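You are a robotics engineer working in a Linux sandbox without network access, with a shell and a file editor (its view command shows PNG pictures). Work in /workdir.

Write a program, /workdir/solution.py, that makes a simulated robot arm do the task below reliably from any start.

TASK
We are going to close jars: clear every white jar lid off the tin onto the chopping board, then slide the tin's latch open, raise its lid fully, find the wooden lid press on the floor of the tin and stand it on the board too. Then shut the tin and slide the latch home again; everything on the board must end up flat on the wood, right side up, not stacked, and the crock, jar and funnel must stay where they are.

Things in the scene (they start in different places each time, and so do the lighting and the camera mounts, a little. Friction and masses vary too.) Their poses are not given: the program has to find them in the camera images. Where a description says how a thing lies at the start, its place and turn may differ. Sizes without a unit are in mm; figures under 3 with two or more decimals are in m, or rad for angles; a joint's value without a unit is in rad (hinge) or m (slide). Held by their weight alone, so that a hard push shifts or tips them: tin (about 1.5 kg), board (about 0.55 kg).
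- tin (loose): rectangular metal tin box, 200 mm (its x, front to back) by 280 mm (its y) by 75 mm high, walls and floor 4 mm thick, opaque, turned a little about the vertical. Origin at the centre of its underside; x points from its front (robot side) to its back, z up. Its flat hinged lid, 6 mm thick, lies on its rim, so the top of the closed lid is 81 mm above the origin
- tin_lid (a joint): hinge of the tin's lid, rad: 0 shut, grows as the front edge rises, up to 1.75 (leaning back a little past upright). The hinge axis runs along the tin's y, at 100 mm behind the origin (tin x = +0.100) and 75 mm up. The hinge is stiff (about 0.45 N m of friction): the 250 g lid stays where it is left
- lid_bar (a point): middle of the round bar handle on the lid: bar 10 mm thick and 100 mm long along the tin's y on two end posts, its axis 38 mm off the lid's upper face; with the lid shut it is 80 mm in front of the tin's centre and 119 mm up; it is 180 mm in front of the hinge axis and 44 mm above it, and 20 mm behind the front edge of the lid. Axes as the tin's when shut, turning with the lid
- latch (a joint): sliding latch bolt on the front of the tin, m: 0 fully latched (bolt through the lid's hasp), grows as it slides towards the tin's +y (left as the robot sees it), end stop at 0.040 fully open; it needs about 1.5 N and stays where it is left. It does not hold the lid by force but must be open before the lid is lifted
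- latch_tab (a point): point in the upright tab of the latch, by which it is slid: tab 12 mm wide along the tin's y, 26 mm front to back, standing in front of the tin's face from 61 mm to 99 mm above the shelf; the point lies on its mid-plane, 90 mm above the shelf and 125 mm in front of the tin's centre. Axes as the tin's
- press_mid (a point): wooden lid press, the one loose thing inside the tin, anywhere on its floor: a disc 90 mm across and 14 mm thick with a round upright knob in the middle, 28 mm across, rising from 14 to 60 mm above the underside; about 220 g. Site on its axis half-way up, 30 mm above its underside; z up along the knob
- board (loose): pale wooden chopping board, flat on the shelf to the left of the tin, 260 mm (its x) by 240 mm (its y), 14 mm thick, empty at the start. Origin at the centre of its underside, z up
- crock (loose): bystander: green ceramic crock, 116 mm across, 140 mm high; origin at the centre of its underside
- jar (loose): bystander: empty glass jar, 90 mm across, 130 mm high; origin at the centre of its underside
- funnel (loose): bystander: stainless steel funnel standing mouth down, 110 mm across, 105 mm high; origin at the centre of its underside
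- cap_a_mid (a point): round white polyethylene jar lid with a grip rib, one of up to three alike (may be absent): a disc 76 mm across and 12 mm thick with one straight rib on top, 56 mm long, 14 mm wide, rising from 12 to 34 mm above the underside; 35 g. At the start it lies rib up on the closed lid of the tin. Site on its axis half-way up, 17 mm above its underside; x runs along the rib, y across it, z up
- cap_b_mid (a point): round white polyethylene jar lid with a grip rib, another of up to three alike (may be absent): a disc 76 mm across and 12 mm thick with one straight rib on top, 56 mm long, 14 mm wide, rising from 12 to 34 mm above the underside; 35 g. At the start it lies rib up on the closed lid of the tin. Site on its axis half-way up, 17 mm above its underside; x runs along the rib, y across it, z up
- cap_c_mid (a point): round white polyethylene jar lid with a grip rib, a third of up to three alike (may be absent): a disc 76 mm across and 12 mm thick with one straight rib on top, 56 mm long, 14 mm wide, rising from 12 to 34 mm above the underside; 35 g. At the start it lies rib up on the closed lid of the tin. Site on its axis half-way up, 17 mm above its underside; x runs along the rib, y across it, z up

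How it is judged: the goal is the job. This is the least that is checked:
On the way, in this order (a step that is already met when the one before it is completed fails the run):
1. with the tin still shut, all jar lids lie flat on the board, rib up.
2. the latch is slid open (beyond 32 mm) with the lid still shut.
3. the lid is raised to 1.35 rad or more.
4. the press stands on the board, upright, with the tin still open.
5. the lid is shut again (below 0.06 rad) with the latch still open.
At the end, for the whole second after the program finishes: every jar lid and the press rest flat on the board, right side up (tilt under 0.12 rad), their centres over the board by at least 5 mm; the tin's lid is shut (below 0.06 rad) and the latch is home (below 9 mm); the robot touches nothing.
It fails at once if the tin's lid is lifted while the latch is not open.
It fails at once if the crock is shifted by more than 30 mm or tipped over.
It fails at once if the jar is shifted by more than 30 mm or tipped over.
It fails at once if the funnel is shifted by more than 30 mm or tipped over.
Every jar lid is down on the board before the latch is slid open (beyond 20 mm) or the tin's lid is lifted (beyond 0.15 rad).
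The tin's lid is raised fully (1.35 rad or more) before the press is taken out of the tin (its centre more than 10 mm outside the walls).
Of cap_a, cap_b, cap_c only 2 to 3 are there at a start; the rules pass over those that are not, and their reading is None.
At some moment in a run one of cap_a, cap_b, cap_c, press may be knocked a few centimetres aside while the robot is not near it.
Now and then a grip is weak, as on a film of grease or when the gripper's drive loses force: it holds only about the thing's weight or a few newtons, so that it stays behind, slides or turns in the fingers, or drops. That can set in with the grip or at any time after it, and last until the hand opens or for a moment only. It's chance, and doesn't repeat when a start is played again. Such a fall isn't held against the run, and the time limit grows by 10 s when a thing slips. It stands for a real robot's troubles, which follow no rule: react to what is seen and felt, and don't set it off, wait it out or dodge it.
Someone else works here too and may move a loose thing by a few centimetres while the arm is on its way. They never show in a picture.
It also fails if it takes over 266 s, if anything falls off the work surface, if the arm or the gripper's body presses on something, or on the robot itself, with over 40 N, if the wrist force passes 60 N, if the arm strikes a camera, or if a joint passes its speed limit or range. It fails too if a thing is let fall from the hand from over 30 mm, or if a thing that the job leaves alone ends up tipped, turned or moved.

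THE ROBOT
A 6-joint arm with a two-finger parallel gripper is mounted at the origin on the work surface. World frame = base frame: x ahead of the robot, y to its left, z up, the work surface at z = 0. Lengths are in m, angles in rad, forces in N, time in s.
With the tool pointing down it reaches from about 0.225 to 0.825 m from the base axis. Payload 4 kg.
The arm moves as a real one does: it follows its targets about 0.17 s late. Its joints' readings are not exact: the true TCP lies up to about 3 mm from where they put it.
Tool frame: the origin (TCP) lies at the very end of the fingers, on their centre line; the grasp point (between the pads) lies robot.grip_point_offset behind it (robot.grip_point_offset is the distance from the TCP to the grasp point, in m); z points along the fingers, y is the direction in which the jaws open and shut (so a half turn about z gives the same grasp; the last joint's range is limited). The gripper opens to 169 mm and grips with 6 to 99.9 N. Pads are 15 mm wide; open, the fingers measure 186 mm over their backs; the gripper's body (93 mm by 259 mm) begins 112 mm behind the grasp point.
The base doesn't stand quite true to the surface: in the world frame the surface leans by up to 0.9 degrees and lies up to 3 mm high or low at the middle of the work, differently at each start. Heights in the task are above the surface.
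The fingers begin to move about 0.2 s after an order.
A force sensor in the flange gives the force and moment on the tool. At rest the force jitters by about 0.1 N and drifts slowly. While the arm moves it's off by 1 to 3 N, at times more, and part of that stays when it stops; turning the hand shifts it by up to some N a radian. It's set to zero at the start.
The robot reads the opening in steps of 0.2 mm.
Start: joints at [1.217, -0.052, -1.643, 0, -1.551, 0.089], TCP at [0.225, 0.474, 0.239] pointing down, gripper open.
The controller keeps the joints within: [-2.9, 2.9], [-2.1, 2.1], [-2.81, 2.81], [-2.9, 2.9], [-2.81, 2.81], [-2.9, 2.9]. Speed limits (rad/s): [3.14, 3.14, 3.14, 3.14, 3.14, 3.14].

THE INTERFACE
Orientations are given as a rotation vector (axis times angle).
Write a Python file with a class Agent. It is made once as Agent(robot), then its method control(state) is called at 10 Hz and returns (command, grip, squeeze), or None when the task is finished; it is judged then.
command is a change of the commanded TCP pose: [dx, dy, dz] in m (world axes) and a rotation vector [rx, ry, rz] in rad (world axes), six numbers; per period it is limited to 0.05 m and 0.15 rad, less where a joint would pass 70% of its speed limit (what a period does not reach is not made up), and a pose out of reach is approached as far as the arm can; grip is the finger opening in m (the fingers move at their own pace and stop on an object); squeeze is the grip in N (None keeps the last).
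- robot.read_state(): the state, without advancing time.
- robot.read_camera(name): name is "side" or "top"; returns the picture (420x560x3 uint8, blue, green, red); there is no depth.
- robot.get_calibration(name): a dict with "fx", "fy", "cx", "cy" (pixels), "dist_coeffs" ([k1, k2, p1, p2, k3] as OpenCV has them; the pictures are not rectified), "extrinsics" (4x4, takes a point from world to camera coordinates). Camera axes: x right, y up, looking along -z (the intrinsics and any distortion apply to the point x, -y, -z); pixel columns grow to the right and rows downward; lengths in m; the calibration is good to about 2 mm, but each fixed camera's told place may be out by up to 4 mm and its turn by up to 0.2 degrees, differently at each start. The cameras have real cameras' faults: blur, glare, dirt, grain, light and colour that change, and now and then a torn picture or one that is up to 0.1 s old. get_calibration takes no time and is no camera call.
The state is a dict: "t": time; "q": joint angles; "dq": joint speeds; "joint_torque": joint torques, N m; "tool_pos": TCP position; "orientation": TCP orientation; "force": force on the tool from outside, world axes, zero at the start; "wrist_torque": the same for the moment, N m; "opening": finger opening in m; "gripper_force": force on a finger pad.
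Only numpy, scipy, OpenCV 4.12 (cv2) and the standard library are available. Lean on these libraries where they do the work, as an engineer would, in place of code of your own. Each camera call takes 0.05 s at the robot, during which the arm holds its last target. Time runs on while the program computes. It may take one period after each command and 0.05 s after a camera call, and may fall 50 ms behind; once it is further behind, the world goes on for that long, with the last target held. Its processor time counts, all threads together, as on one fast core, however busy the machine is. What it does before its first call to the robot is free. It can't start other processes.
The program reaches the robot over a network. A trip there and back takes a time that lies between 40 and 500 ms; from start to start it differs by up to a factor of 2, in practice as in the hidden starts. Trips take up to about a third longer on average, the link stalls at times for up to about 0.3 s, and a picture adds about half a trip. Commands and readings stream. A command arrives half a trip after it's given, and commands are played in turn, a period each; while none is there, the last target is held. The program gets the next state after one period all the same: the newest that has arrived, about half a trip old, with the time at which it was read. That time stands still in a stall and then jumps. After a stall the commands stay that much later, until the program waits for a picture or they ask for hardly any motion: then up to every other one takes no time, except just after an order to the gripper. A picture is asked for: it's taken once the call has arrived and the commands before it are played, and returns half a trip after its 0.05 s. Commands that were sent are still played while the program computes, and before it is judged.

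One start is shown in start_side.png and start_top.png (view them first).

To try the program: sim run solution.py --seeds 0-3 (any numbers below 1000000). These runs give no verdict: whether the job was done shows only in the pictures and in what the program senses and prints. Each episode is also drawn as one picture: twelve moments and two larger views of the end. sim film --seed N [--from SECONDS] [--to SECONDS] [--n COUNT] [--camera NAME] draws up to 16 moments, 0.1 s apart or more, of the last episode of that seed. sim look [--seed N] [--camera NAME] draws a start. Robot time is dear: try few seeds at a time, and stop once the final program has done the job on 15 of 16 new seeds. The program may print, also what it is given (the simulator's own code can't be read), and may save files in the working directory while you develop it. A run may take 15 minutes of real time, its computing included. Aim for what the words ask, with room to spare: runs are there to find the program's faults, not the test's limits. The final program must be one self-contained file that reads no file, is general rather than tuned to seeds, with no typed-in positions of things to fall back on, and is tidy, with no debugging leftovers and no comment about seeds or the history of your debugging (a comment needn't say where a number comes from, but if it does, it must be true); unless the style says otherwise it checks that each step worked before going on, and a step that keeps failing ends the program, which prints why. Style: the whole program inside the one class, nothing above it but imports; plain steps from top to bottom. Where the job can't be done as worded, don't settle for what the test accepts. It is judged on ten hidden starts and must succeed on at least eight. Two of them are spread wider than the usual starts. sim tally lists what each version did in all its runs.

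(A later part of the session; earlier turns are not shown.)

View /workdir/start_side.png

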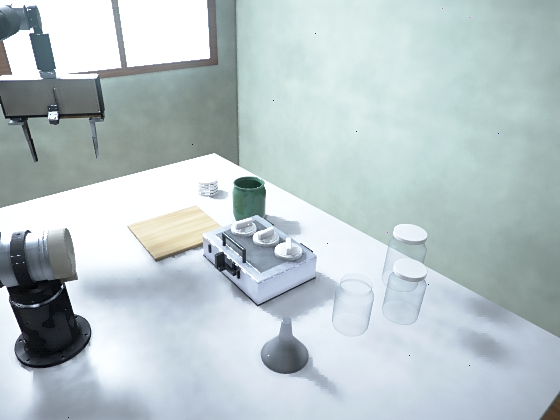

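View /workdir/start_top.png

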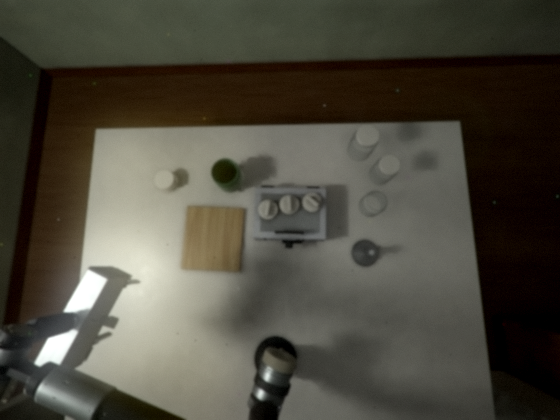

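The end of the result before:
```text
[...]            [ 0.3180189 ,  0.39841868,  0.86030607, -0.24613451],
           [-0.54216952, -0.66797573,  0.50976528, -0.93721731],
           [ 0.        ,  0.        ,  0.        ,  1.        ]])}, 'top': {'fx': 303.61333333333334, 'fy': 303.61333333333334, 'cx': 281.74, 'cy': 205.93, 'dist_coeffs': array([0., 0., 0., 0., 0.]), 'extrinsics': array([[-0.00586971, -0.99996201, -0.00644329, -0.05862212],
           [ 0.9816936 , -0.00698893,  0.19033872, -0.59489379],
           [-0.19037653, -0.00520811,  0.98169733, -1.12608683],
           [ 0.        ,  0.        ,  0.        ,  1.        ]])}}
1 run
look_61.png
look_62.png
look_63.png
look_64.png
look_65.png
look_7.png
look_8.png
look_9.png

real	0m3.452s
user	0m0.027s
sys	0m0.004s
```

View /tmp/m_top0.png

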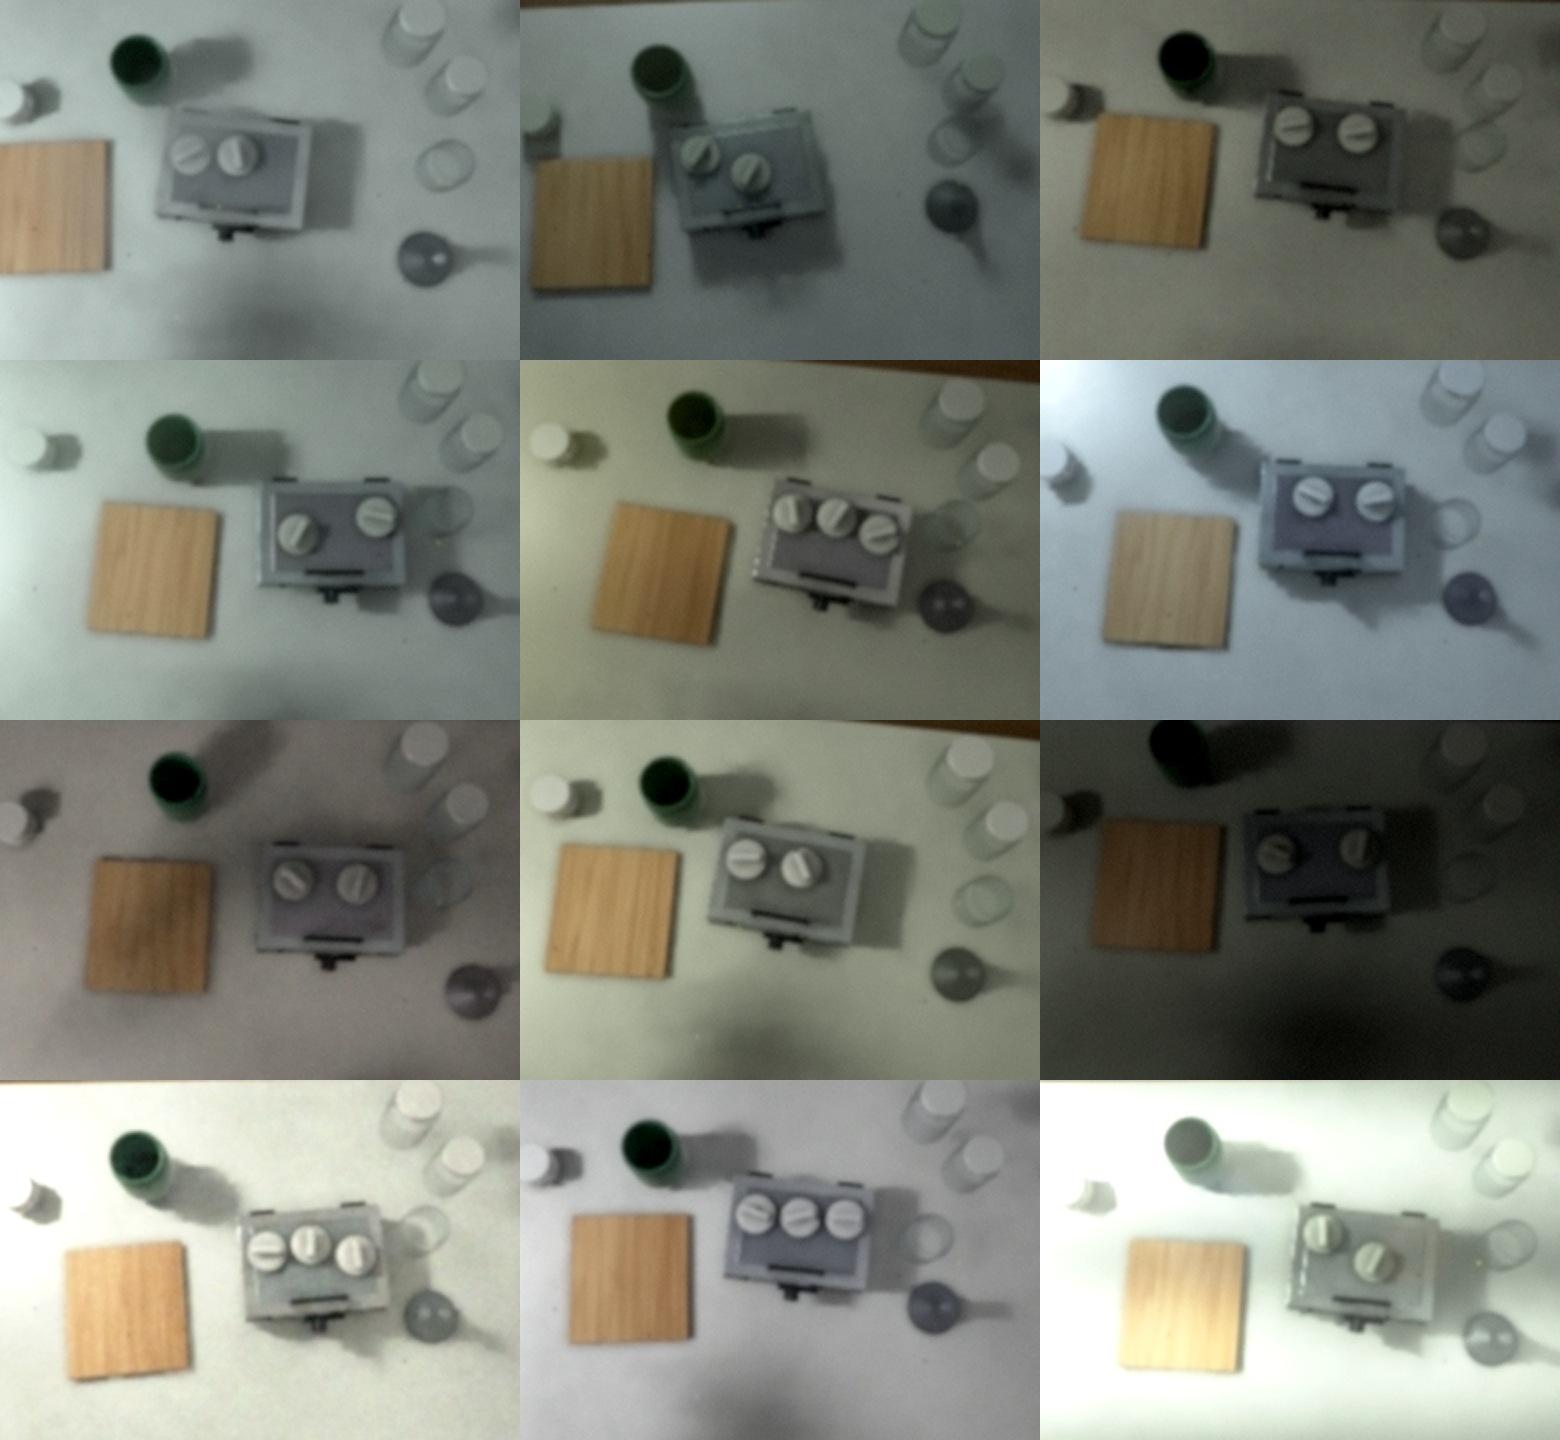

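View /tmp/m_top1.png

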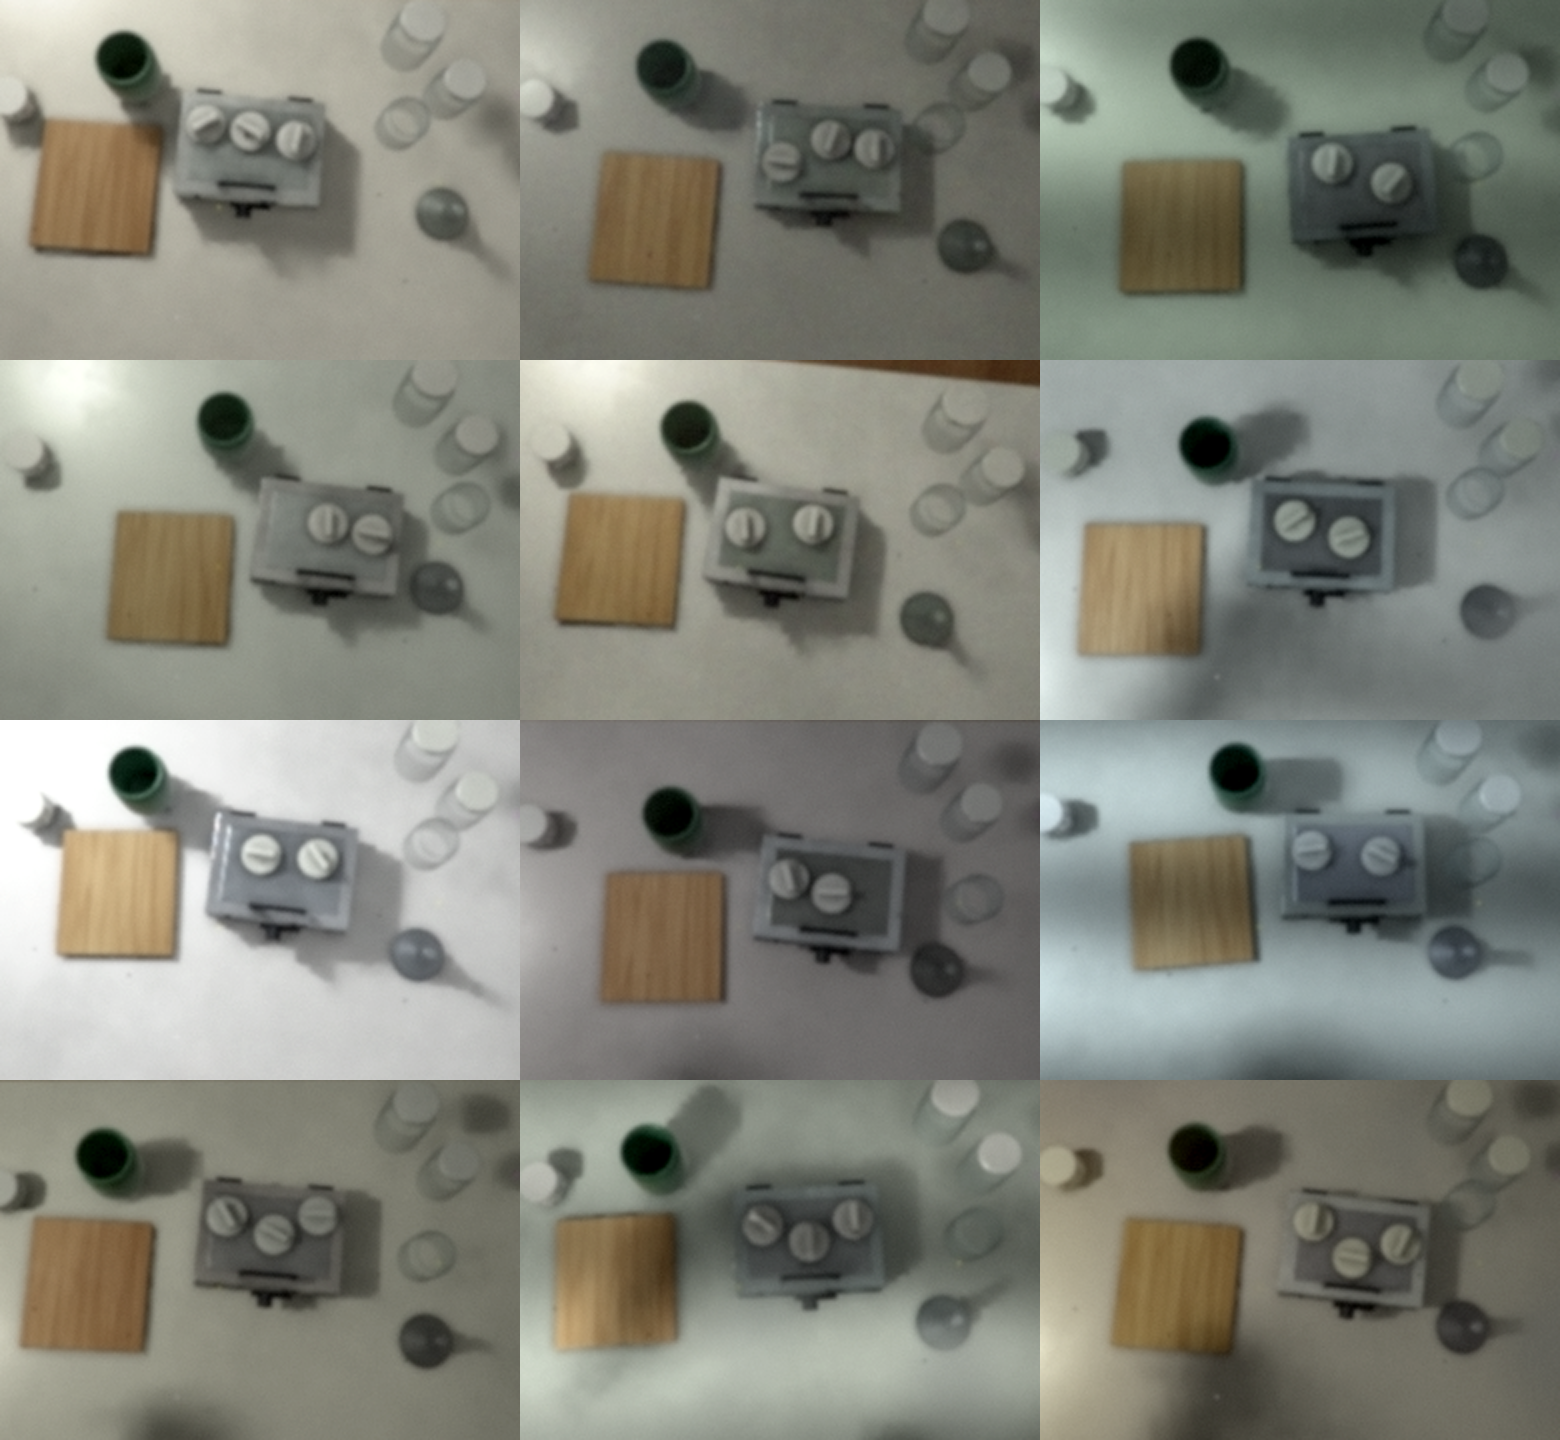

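```bash
cd /workdir; ls data; rm data/*; cat > probe.py <<'E'
import numpy as np, time, pickle, os
class Agent:
    def __init__(s, robot):
        s.r=robot
    def control(s, st):
        r=s.r
        d=dict(cal={c:r.get_calibration(c) for c in('side','top')},st=st,im={'side':[],'top':[]})
        for k in range(2):
            for c in ('side','top'):
                d['im'][c].append(r.read_camera(c))
        name=f'{time.time_ns()}'
        print('ID',name,r.read_state()['t'],st['tool_pos'])
        pickle.dump(d,open(f'/workdir/data/{name}.pkl','wb'))
        return None
E
sim run probe.py --seeds 0-31 > probe.log; grep -E "^seed|ID" probe.log | paste - - | awk '{print $2,$4,$7,$8,$9,$10,$11,$12}'; grep -E "^seed|ID" probe.log | paste - - | awk '{gsub(":","",$2); system("mv data/"$7".pkl data/s"$2".pkl")}'; ls data
```

```text
0_3857_1799213947010682305.pkl
0: (2.17 1799214009976447892 0.8083 [0.22312899 0.47485073 0.23717597] 
1: (2.16 1799214011833779830 0.8083 [0.22241949 0.47373645 0.23718431] 
2: (2.28 1799214011823592303 0.9167 [0.22360527 0.47462089 0.23716696] 
3: (2.02 1799214011583378131 0.6833 [0.22349386 0.47467544 0.23716155] 
4: (1.97 1799214013639382252 0.6333 [0.22270246 0.47451256 0.2382977 ]
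5: (1.99 1799214015362230374 0.65 [0.22286748 0.47497123 0.23716888] 
6: (2.25 1799214015694018521 0.8833 [0.22251424 0.47398533 0.23718442] 
7: (1.97 1799214015457646902 0.6417 [0.22424643 0.47431859 0.23716053] 
8: (2.02 1799214017433830846 0.6833 [0.22269835 0.47451096 0.2382916 ]
9: (1.99 1799214018968792994 0.65 [0.2226948 0.47451398 0.23830727] 
10: (2.11 1799214018929426996 0.7583 [0.22267924 0.47445787 0.23717277] 
11: (1.94 1799214019326066619 0.6083 [0.22333981 0.47420699 0.23828871] 
12: (2.14 1799214020917353727 0.7917 [0.22332633 0.47421418 0.23828836] 
13: (2.21 1799214022571450501 0.85 [0.22263184 0.47432656 0.2371811 ]
14: (1.93 1799214022518600833 0.6 [0.22305977 0.47343298 0.23716835] 
15: (2.09 1799214022950540032 0.7417 [0.22362951 0.47460763 0.23716257] 
16: (2.12 1799214024776111847 0.7667 [0.22354584 0.47411519 0.23829457] 
17: (1.92 1799214026087346475 0.5917 [0.22405212 0.47533157 0.23829442] 
18: (1.96 1799214026056111103 0.625 [0.22349528 0.47466745 0.2371652 ]
19: (2.14 1799214026738546511 0.7917 [0.22423862 0.47432084 0.2371644 ]
20: (2.3 1799214028482697709 0.9417 [0.22405935 0.4738646 0.23829116] 
21: (1.93 1799214029578372842 0.6 [0.22241969 0.47373984 0.23719225] 
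22: (1.93 1799214029573974899 0.6 [0.22241542 0.47373592 0.23718136] 
23: (1.97 1799214030611521331 0.6333 [0.22378632 0.47308845 0.23718043] 
24: (2.15 1799214032055023994 0.8 [0.22350691 0.47466508 0.23715933] 
25: (2.2 1799214033794990078 0.8417 [0.22241719 0.47373843 0.23718368] 
26: (1.97 1799214033647563243 0.6333 [0.22323989 0.47334342 0.23718499] 
27: (1.99 1799214035048849375 0.65 [0.22351224 0.47466532 0.23716669] 
28: (2.07 1799214036646408478 0.7167 [0.22373084 0.47524821 0.23829089] 
29: (1.93 1799214037759306354 0.6 [0.22335143 0.47419952 0.23828937] 
30: (2.06 1799214037697524780 0.7167 [0.22405754 0.4738693 0.23829966] 
31: (2.09 1799214038831055390 0.7417 [0.22348738 0.47467035 0.23715447] 
s0.pkl
s1.pkl
s10.pkl
s11.pkl
s12.pkl
s13.pkl
s14.pkl
s15.pkl
s16.pkl
s17.pkl
s18.pkl
s19.pkl
s2.pkl
s20.pkl
s21.pkl
s22.pkl
s23.pkl
s24.pkl
s25.pkl
s26.pkl
s27.pkl
s28.pkl
s29.pkl
s3.pkl
s30.pkl
s31.pkl
s4.pkl
s5.pkl
s6.pkl
s7.pkl
s8.pkl
s9.pkl
```

```bash
cd /workdir; cat > lib.py <<'E'
import numpy as np, cv2, pickle
def load(i): return pickle.load(open(f'/workdir/data/s{i}.pkl','rb'))
def proj(cal,P):
    P=np.asarray(P,float); E=cal['extrinsics']; c=P@E[:3,:3].T+E[:3,3]
    x=c[...,0]/-c[...,2]; y=c[...,1]/c[...,2]; k=cal['dist_coeffs']; r=x*x+y*y; f=1+k[0]*r+k[1]*r*r
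    return np.stack([cal['fx']*x*f+cal['cx'],cal['fy']*y*f+cal['cy']],-1)
def back(cal,uv,z):
    E=cal['extrinsics']; K=np.array([[cal['fx'],0,cal['cx']],[0,cal['fy'],cal['cy']],[0,0,1]])
    n=cv2.undistortPoints(np.array(uv,float).reshape(-1,1,2),K,cal['dist_coeffs']).reshape(-1,2)
    d=np.c_[n[:,0],-n[:,1],-np.ones(len(n))]@E[:3,:3]; o=-E[:3,:3].T@E[:3,3]
    return o+d*((z-o[2])/d[:,2])[:,None]
def warp(cal,im,P):
    uv=proj(cal,P).astype(np.float32); return cv2.remap(im,uv[...,0],uv[...,1],cv2.INTER_CUBIC)
E
python3 -c "
from lib import *
for i in range(0,32,3):
    d=load(i)
    print(i,[(c,np.round(-d['cal'][c]['extrinsics'][:3,:3].T@d['cal'][c]['extrinsics'][:3,3],3),round(d['cal'][c]['fx']),d['cal'][c]['dist_coeffs'][0]) for c in('side','top')])
d=load(16)
a=np.mean(d['im']['side'],0).astype(np.uint8)
cv2.imwrite('/tmp/a.png',cv2.resize(a[200:320,190:340],None,fx=9,fy=9,interpolation=cv2.INTER_CUBIC))
for k in range(2):
  ims=[cv2.resize(load(i)['im']['side'][0][170:330,130:350],None,fx=1.8,fy=1.8,interpolation=cv2.INTER_CUBIC) for i in range(16*k,16*k+16)]
  cv2.imwrite(f'/tmp/m_side{k}.png',cv2.vconcat([cv2.hconcat(ims[i:i+4]) for i in range(0,16,4)]))
"
```

View /tmp/a.png

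View /tmp/m_side1.png

```text
0 [('side', array([-0.042, -0.842,  0.691]), 413, np.float64(-0.0166)), ('top', array([ 0.369, -0.069,  1.218]), 304, np.float64(0.0))]
3 [('side', array([-0.073, -0.817,  0.679]), 413, np.float64(-0.0166)), ('top', array([ 0.358, -0.053,  1.237]), 304, np.float64(0.0))]
6 [('side', array([-0.033, -0.839,  0.714]), 413, np.float64(-0.0166)), ('top', array([ 0.404, -0.066,  1.235]), 304, np.float64(0.0))]
9 [('side', array([-0.021, -0.816,  0.728]), 413, np.float64(-0.0166)), ('top', array([ 0.375, -0.043,  1.243]), 304, np.float64(0.0))]
12 [('side', array([-0.065, -0.813,  0.726]), 413, np.float64(-0.0166)), ('top', array([ 0.361, -0.033,  1.23 ]), 304, np.float64(0.0))]
15 [('side', array([-0.049, -0.834,  0.712]), 413, np.float64(-0.0166)), ('top', array([ 0.356, -0.058,  1.239]), 304, np.float64(0.0))]
18 [('side', array([-0.062, -0.828,  0.72 ]), 413, np.float64(-0.0166)), ('top', array([ 0.357, -0.068,  1.242]), 304, np.float64(0.0))]
21 [('side', array([-0.039, -0.817,  0.729]), 413, np.float64(-0.0166)), ('top', array([ 0.401, -0.024,  1.23 ]), 304, np.float64(0.0))]
24 [('side', array([-0.038, -0.836,  0.691]), 413, np.float64(-0.0166)), ('top', array([ 0.364, -0.045,  1.23 ]), 304, np.float64(0.0))]
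27 [('side', array([-0.068, -0.845,  0.685]), 413, np.float64(-0.0166)), ('top', array([ 0.351, -0.045,  1.245]), 304, np.float64(0.0))]
30 [('side', array([-0.033, -0.816,  0.698]), 413, np.float64(-0.0166)), ('top', array([ 0.355, -0.057,  1.215]), 304, np.float64(0.0))]
```

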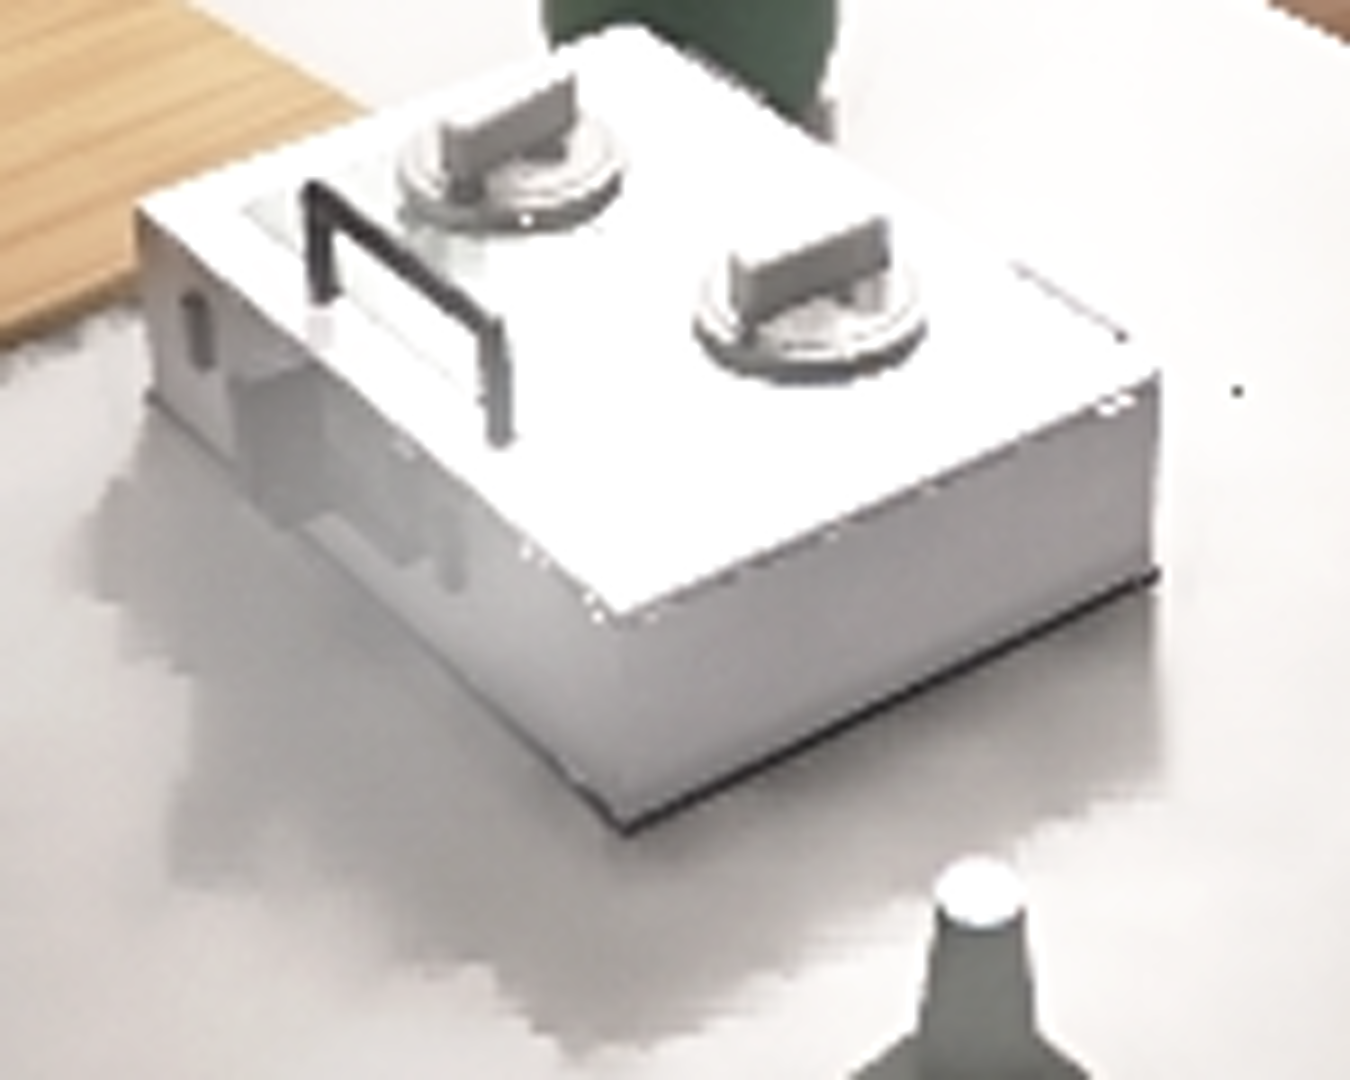

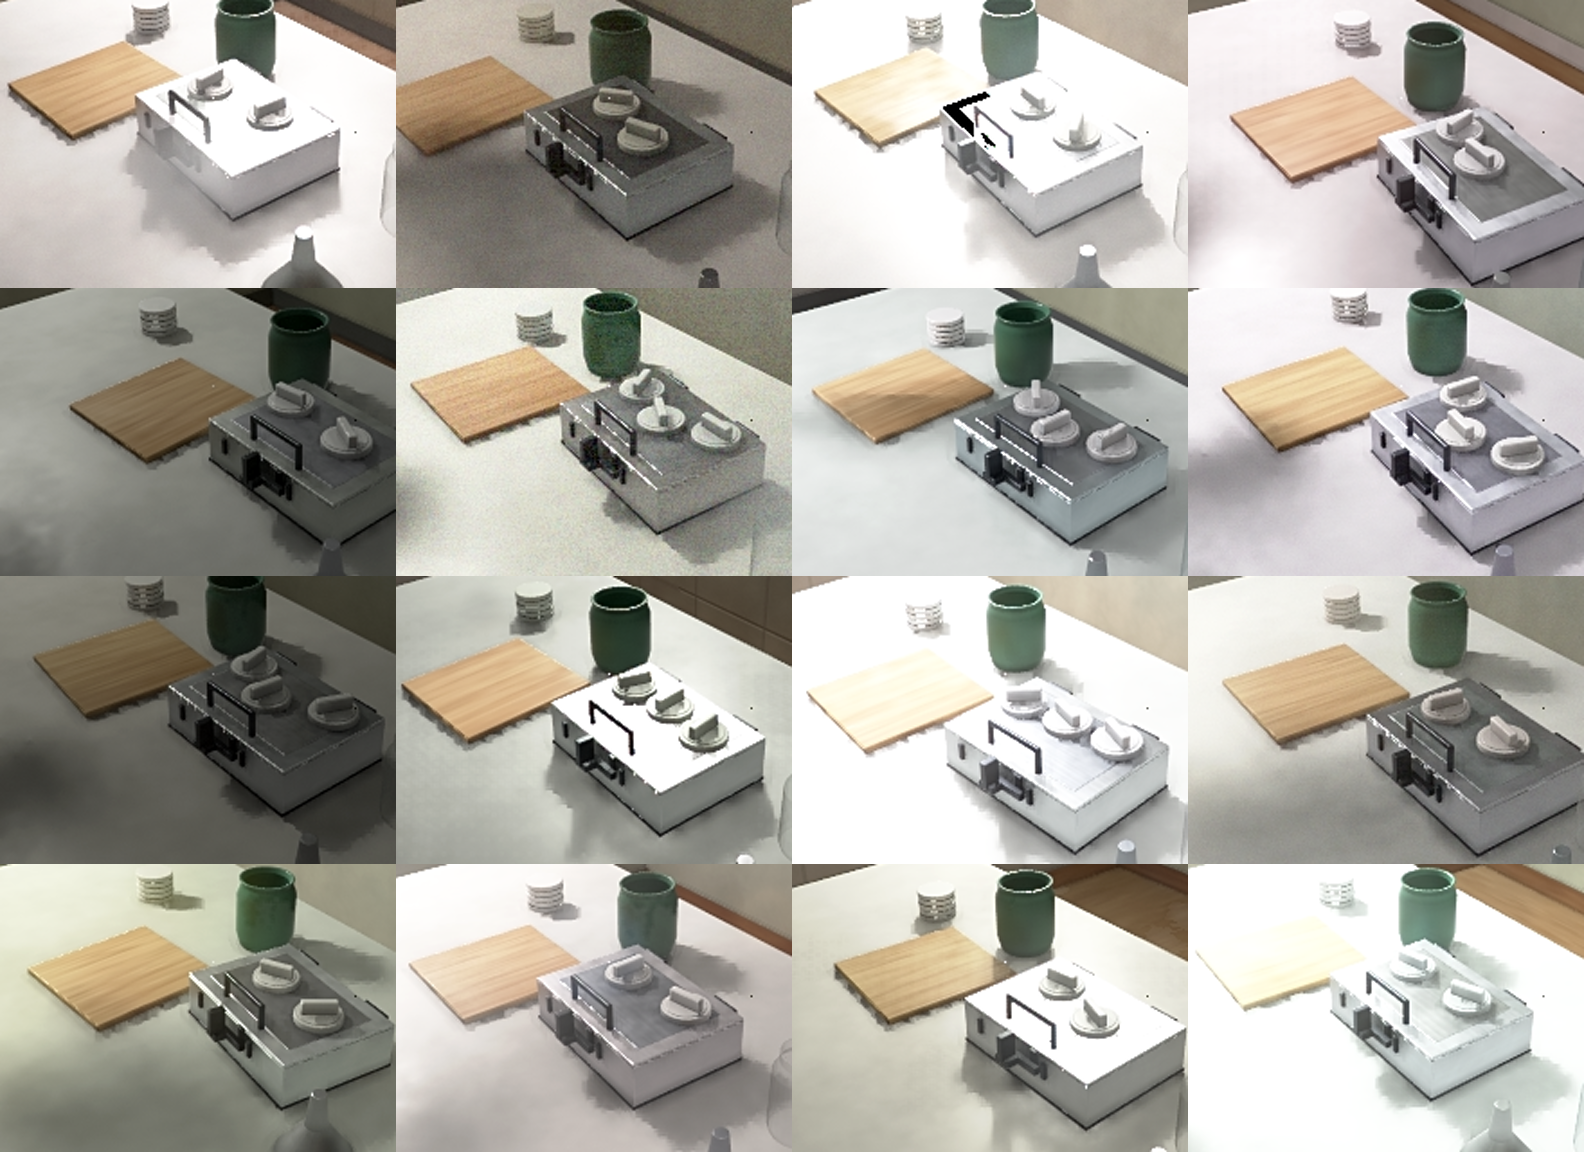

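```bash
cd /workdir; cat > v1.py <<'E'
from lib import *
import itertools,time
class V:
    def __init__(s,cal,ims):
        K=np.array([[cal['fx'],0,cal['cx']],[0,cal['fy'],cal['cy']],[0,0,1]])
        s.P=K@np.diag([1,-1,-1])@cal['extrinsics'][:3]
        s.im=cv2.undistort(np.mean(ims,0).astype(np.float32),K,cal['dist_coeffs'])
        s.L=cv2.GaussianBlur(np.log(s.im.mean(2)+12),(0,0),0.7)
        E=cal['extrinsics']; s.eye=-E[:3,:3].T@E[:3,3]
    def pr(s,p):
        h=p@s.P[:,:3].T+s.P[:,3]; return h[...,:2]/h[...,2:]
    def warp(s,P):
        uv=s.pr(P).astype(np.float32); return cv2.remap(s.im,uv,None,cv2.INTER_CUBIC)
def strokes(lst,piece=.04):
    out=[]
    for a,b,dark,w in lst:
        a,b=np.array(a)/1e3,np.array(b)/1e3; n=max(1,round(np.linalg.norm(b-a)/piece))
        for i in range(n): out.append([*(a+(b-a)*i/n),*(a+(b-a)*(i+1)/n),dark,w])
    return np.array(out)
def place(poses,p):
    c,s_=np.cos(poses[:,2:3]),np.sin(poses[:,2:3])
    return np.stack([poses[:,:1]+c*p[:,0]-s_*p[:,1],poses[:,1:2]+s_*p[:,0]+c*p[:,1],0*c+p[:,2]],-1)
def score(v,m,poses):
    a=v.pr(place(poses,m[:,:3])).astype(np.float32);b=v.pr(place(poses,m[:,3:6])).astype(np.float32)
    d=b-a; n=d[...,::-1]*np.float32([1,-1])/np.linalg.norm(d,axis=-1,keepdims=True)*np.where(m[:,6]>0,m[:,6],1).astype(np.float32)[:,None]
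    l,c,r=[sum(cv2.remap(v.L,a+d*np.float32(t)+k*n,None,cv2.INTER_LINEAR,borderMode=cv2.BORDER_REPLICATE) for t in(.125,.375,.625,.875))/4 for k in(-1,0,1)]
    x=np.where(m[:,6]>0,np.minimum(l,r)*.5+(l+r)*.25-c,abs(l-r))
    return (x/np.sqrt(abs(x)+.05))@m[:,7]/m[:,7].sum()
def grid(c,span,n):
    return np.array(c)+np.stack(np.meshgrid(*[np.linspace(-s,s,k) for s,k in zip(span,n)],indexing='ij'),-1).reshape(-1,3)
def best(f,g):
    sc=np.concatenate([f(g[i:i+20000]) for i in range(0,len(g),20000)]); return g[sc.argmax()],sc.max()
def refine(f,p,span):
    span=np.array(span)
    for k in range(4):
        p,s=best(f,grid(p,span,(7,7,7))); span=span/2.5
    return p,s
rim=[(-100,-140,81),(100,-140,81),(100,140,81),(-100,140,81)]
outl=[(rim[i],rim[i-1],0,1) for i in range(4)]
top=strokes(outl+[((-80,-50,119),(-80,50,119),2.5,3),((104,-105,78),(104,-65,78),2.5,2),((104,105,78),(104,65,78),2.5,2),((-135,20,95),(-112,20,95),4,3)])
side=strokes(outl+[((-80,-50,119),(-80,50,119),2.5,2),((-80,-50,119),(-80,-50,83),2.5,2),((-80,50,119),(-80,50,83),2.5,2),((-101,-141,2),(101,-141,2),2,1.5),((-101,-141,2),(-101,-40,2),2,1.5),((100,-140,5),(100,-140,75),0,1),((-100,140,5),(-100,140,75),0,1)])
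if __name__=='__main__':
    R={}
    for i in range(32):
        d=load(i); vs={c:V(d['cal'][c],d['im'][c]) for c in('top','side')}
        t=time.time()
        p,s=best(lambda g:score(vs['top'],top,g),grid((.55,-.05,0),(.2,.3,.4),(51,76,11)))
        p,s=refine(lambda g:score(vs['top'],top,g),p,(.01,.01,.08))
        q,s2=best(lambda g:score(vs['side'],side,g),grid(p,(.03,.03,.06),(21,21,7)))
        q,s2=refine(lambda g:score(vs['side'],side,g),q,(.005,.005,.03))
        print(i,p.round(3),round(s,2),((q-p)*1e3).round(1),round(s2,2),round(time.time()-t,2)); R[i]=(p,q)
    pickle.dump(R,open('tin1.pkl','wb'))
E
python3 v1.py
cat > avg.py <<'E'
from v1 import *
R=pickle.load(open('tin1.pkl','rb'))
A=B=C=0
for i in range(32):
    d=load(i); vs={c:V(d['cal'][c],d['im'][c]) for c in('top','side')}
    p,q=R[i]
    X,Y=np.mgrid[170:-170:-.5,170:-170:-.5]/1e3
    w=vs['top'].warp(place(p[None],np.c_[X.ravel(),Y.ravel(),0*X.ravel()+.081]).reshape(*X.shape,3)); A=A+w/w.mean()
    Z,Y=np.mgrid[170:-170:-.5,170:-170:-.5]/1e3
    w=vs['side'].warp(place(q[None],np.c_[0*X.ravel()-.100,Y.ravel(),Z.ravel()]).reshape(*X.shape,3)); B=B+w/w.mean()
    w=vs['side'].warp(place(q[None],np.c_[0*X.ravel()-.138,Y.ravel(),Z.ravel()]).reshape(*X.shape,3)); C=C+w/w.mean()
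o=[]
for M in(A,B,C):
    M=np.clip(M/32*150,0,255).astype(np.uint8)
    for k in range(-160,161,20):
        cv2.line(M,(340+2*k,0),(340+2*k,12 if k%100 else 30),(0,0,255));cv2.line(M,(0,340+2*k),(12 if k%100 else 30,340+2*k),(0,0,255))
    o.append(M)
cv2.imwrite('/tmp/a.png',cv2.hconcat([o[0],cv2.vconcat([o[1][:340],o[2][:340]])]))
E
python3 avg.py
```

View /tmp/a.png

```text
0 [ 0.556 -0.029 -0.127] 0.25 [-1.9 24.6 19.9] 0.43 0.33
1 [0.561 0.016 0.115] 0.29 [ 2.4 -2.   1. ] 0.52 0.23
2 [ 0.596 -0.132 -0.11 ] 0.39 [-0.2 22.9 31.3] 0.51 0.21
3 [ 0.533 -0.172  0.03 ] 0.37 [-4.6  4.8 10.6] 0.51 0.2
4 [ 0.547 -0.147 -0.102] 0.37 [ 2.   7.6 13.4] 0.54 0.23
5 [ 0.575 -0.114 -0.027] 0.34 [  1.2   1.7 -15.4] 0.47 0.21
6 [ 0.547 -0.209 -0.031] 0.38 [  9.1  24.  -13.7] 0.43 0.23
7 [ 0.572 -0.069 -0.074] 0.36 [-0.3 29.5 35. ] 0.4 0.24
8 [ 0.611 -0.093  0.083] 0.45 [-3.5  1.3 -3.9] 0.49 0.24
9 [ 0.542 -0.151  0.051] 0.36 [-8.7  5.3 26.6] 0.51 0.23
10 [ 0.573 -0.102 -0.045] 0.32 [  0.4  14.3 -35.6] 0.44 0.24
11 [ 0.526 -0.161 -0.056] 0.29 [  7.7   8.2 -46.4] 0.5 0.22
12 [ 0.597 -0.035 -0.059] 0.35 [-3.2  9.7 -4. ] 0.68 0.22
13 [ 0.576 -0.141 -0.053] 0.35 [-3.7  4.2  0. ] 0.62 0.21
14 [ 0.508 -0.172  0.095] 0.39 [-0.3 -1.4  3.2] 0.64 0.2
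15 [ 0.531 -0.165 -0.096] 0.4 [-4.  -2.1 -9. ] 0.67 0.22
16 [ 0.552 -0.063 -0.038] 0.38 [ 5.2 26.3  6. ] 0.52 0.24
17 [ 0.537 -0.089 -0.027] 0.38 [ 1.6 20.6 28.4] 0.4 0.23
18 [ 0.569 -0.095 -0.08 ] 0.32 [  6.3  27.1 -24.3] 0.5 0.23
19 [ 0.558 -0.169 -0.104] 0.36 [ 0.  16.9 13.7] 0.51 0.24
20 [ 0.595 -0.184 -0.006] 0.36 [ 0.8 20.4 28.3] 0.52 0.23
21 [ 0.596 -0.098 -0.105] 0.34 [-5.2 14.6 17.7] 0.47 0.22
22 [ 0.576 -0.106  0.039] 0.28 [ 1.6 22.7 -8.1] 0.42 0.21
23 [ 0.54  -0.174 -0.098] 0.37 [-4.1 23.3 26.3] 0.45 0.23
24 [ 0.581 -0.11   0.038] 0.4 [ -0.5  -2.3 -13.3] 0.54 0.23
25 [ 0.562 -0.118 -0.012] 0.37 [  7.1   6.8 -21.3] 0.74 0.22
26 [ 0.545 -0.153  0.077] 0.33 [  2.7  16.1 -13.2] 0.48 0.22
27 [ 0.552 -0.167 -0.017] 0.39 [-8.9  4.  -4.3] 0.43 0.21
28 [ 0.591 -0.12  -0.088] 0.49 [-1.6  3.4  9.2] 0.39 0.24
29 [ 0.551 -0.082 -0.042] 0.34 [-0.8 15.4  0. ] 0.41 0.24
30 [ 0.583 -0.117  0.026] 0.43 [ 4.   1.3 13.2] 0.57 0.23
31 [ 0.565 -0.074 -0.006] 0.36 [-11.1  17.1  17. ] 0.41 0.23
```

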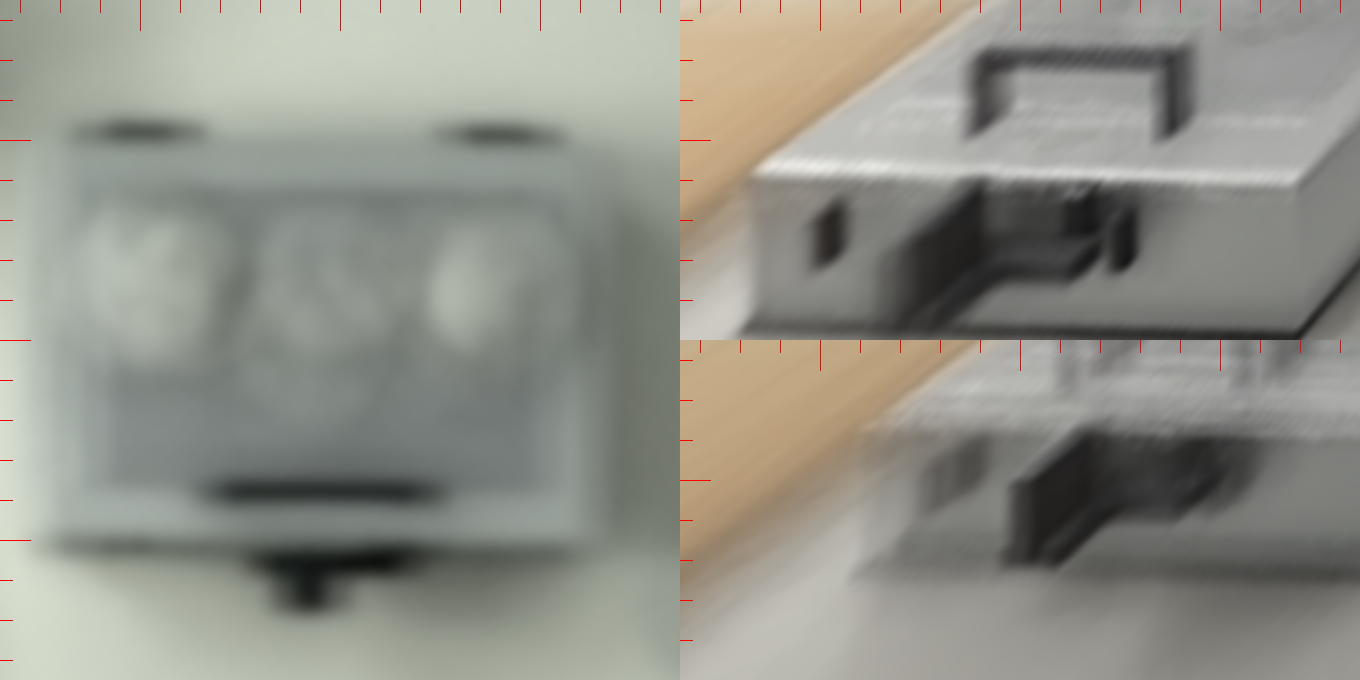

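```bash
cd /workdir; python3 - <<'E'
s=open('v1.py').read()
s=s.replace("((104,-105,78),(104,-65,78),2.5,2),((104,105,78),(104,65,78),2.5,2),((-135,20,95),(-112,20,95),4,3)])","((104,-110,78),(104,-65,78),2.5,2),((104,110,78),(104,65,78),2.5,2),((-135,2,95),(-112,2,95),4,2)]+[(pan[i],pan[i-1],0,1) for i in range(4)])")
s=s.replace("outl=[","pan=[(-75,-115,81),(75,-115,81),(75,115,81),(-75,115,81)]\noutl=[")
s=s.replace("grid(p,(.03,.03,.06),(21,21,7))","grid(p,(.04,.04,.06),(27,27,7))")
open('v1.py','w').write(s)
E
python3 v1.py; python3 avg.py
```

View /tmp/a.png

```text
0 [ 0.558 -0.006 -0.121] 0.28 [-4.   1.8 11.7] 0.43 0.42
1 [0.558 0.019 0.111] 0.26 [ 4.9 -5.   5.5] 0.52 0.32
2 [ 0.597 -0.116 -0.107] 0.4 [-0.8  6.9 28.6] 0.51 0.32
3 [ 0.534 -0.169  0.012] 0.36 [-6.   2.7 29. ] 0.51 0.44
4 [ 0.546 -0.147 -0.099] 0.39 [ 3.3  7.4 10.8] 0.54 0.38
5 [ 0.574 -0.114 -0.044] 0.35 [2.7 1.5 0.5] 0.47 0.42
6 [ 0.548 -0.192 -0.033] 0.36 [  8.1   6.9 -13.5] 0.43 0.35
7 [ 0.573 -0.046 -0.072] 0.38 [-1.3  7.2 32.4] 0.4 0.35
8 [ 0.61  -0.09   0.061] 0.45 [-2.7 -1.3 19.2] 0.49 0.33
9 [ 0.542 -0.152  0.052] 0.3 [-9.1  6.2 24.7] 0.51 0.38
10 [ 0.573 -0.097 -0.092] 0.33 [ 0.8  9.2 11.4] 0.44 0.33
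11 [ 0.528 -0.157 -0.121] 0.26 [ 5.5  4.6 17.4] 0.5 0.34
12 [ 0.595 -0.034 -0.086] 0.32 [-1.5  8.6 23.4] 0.68 0.3
13 [ 0.576 -0.141 -0.056] 0.31 [-4.1  4.9  2.4] 0.62 0.31
14 [ 0.508 -0.172  0.091] 0.35 [-0.2 -1.6  7. ] 0.64 0.32
15 [ 0.533 -0.159 -0.105] 0.33 [-5.5 -7.4  0. ] 0.67 0.3
16 [ 0.554 -0.043 -0.034] 0.39 [3.6 7.4 2.6] 0.52 0.29
17 [ 0.536 -0.067 -0.029] 0.41 [ 2.6 -1.7 29. ] 0.4 0.34
18 [ 0.569 -0.079 -0.095] 0.32 [ 6.8 11.  -8.1] 0.5 0.34
19 [ 0.559 -0.151 -0.107] 0.41 [-0.9 -1.6 16. ] 0.51 0.33
20 [ 0.597 -0.169  0.   ] 0.34 [-0.8  6.2 22.9] 0.52 0.31
21 [ 0.6   -0.079 -0.096] 0.33 [-9.  -3.9  9. ] 0.47 0.33
22 [ 0.575 -0.087  0.035] 0.28 [ 3.2  3.9 -5. ] 0.42 0.32
23 [ 0.541 -0.155 -0.098] 0.38 [-5.2  4.7 26.4] 0.45 0.32
24 [ 0.58  -0.105 -0.006] 0.39 [ 0.7 -7.8 31.3] 0.54 0.32
25 [ 0.563 -0.117 -0.026] 0.32 [ 5.9  5.8 -6.6] 0.74 0.32
26 [ 0.545 -0.142  0.036] 0.33 [ 3.   5.2 28.2] 0.48 0.3
27 [ 0.553 -0.165 -0.057] 0.33 [-6.3  2.5 10.3] 0.43 0.31
28 [ 0.59  -0.117 -0.104] 0.47 [ 4.7  0.5 -7.3] 0.39 0.31
29 [ 0.553 -0.069 -0.068] 0.37 [-2.8  3.1 25.8] 0.41 0.3
30 [ 0.582 -0.118  0.035] 0.35 [5.2 2.9 2.3] 0.57 0.32
31 [ 0.567 -0.06  -0.019] 0.36 [-12.1   2.7  29. ] 0.41 0.29
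```

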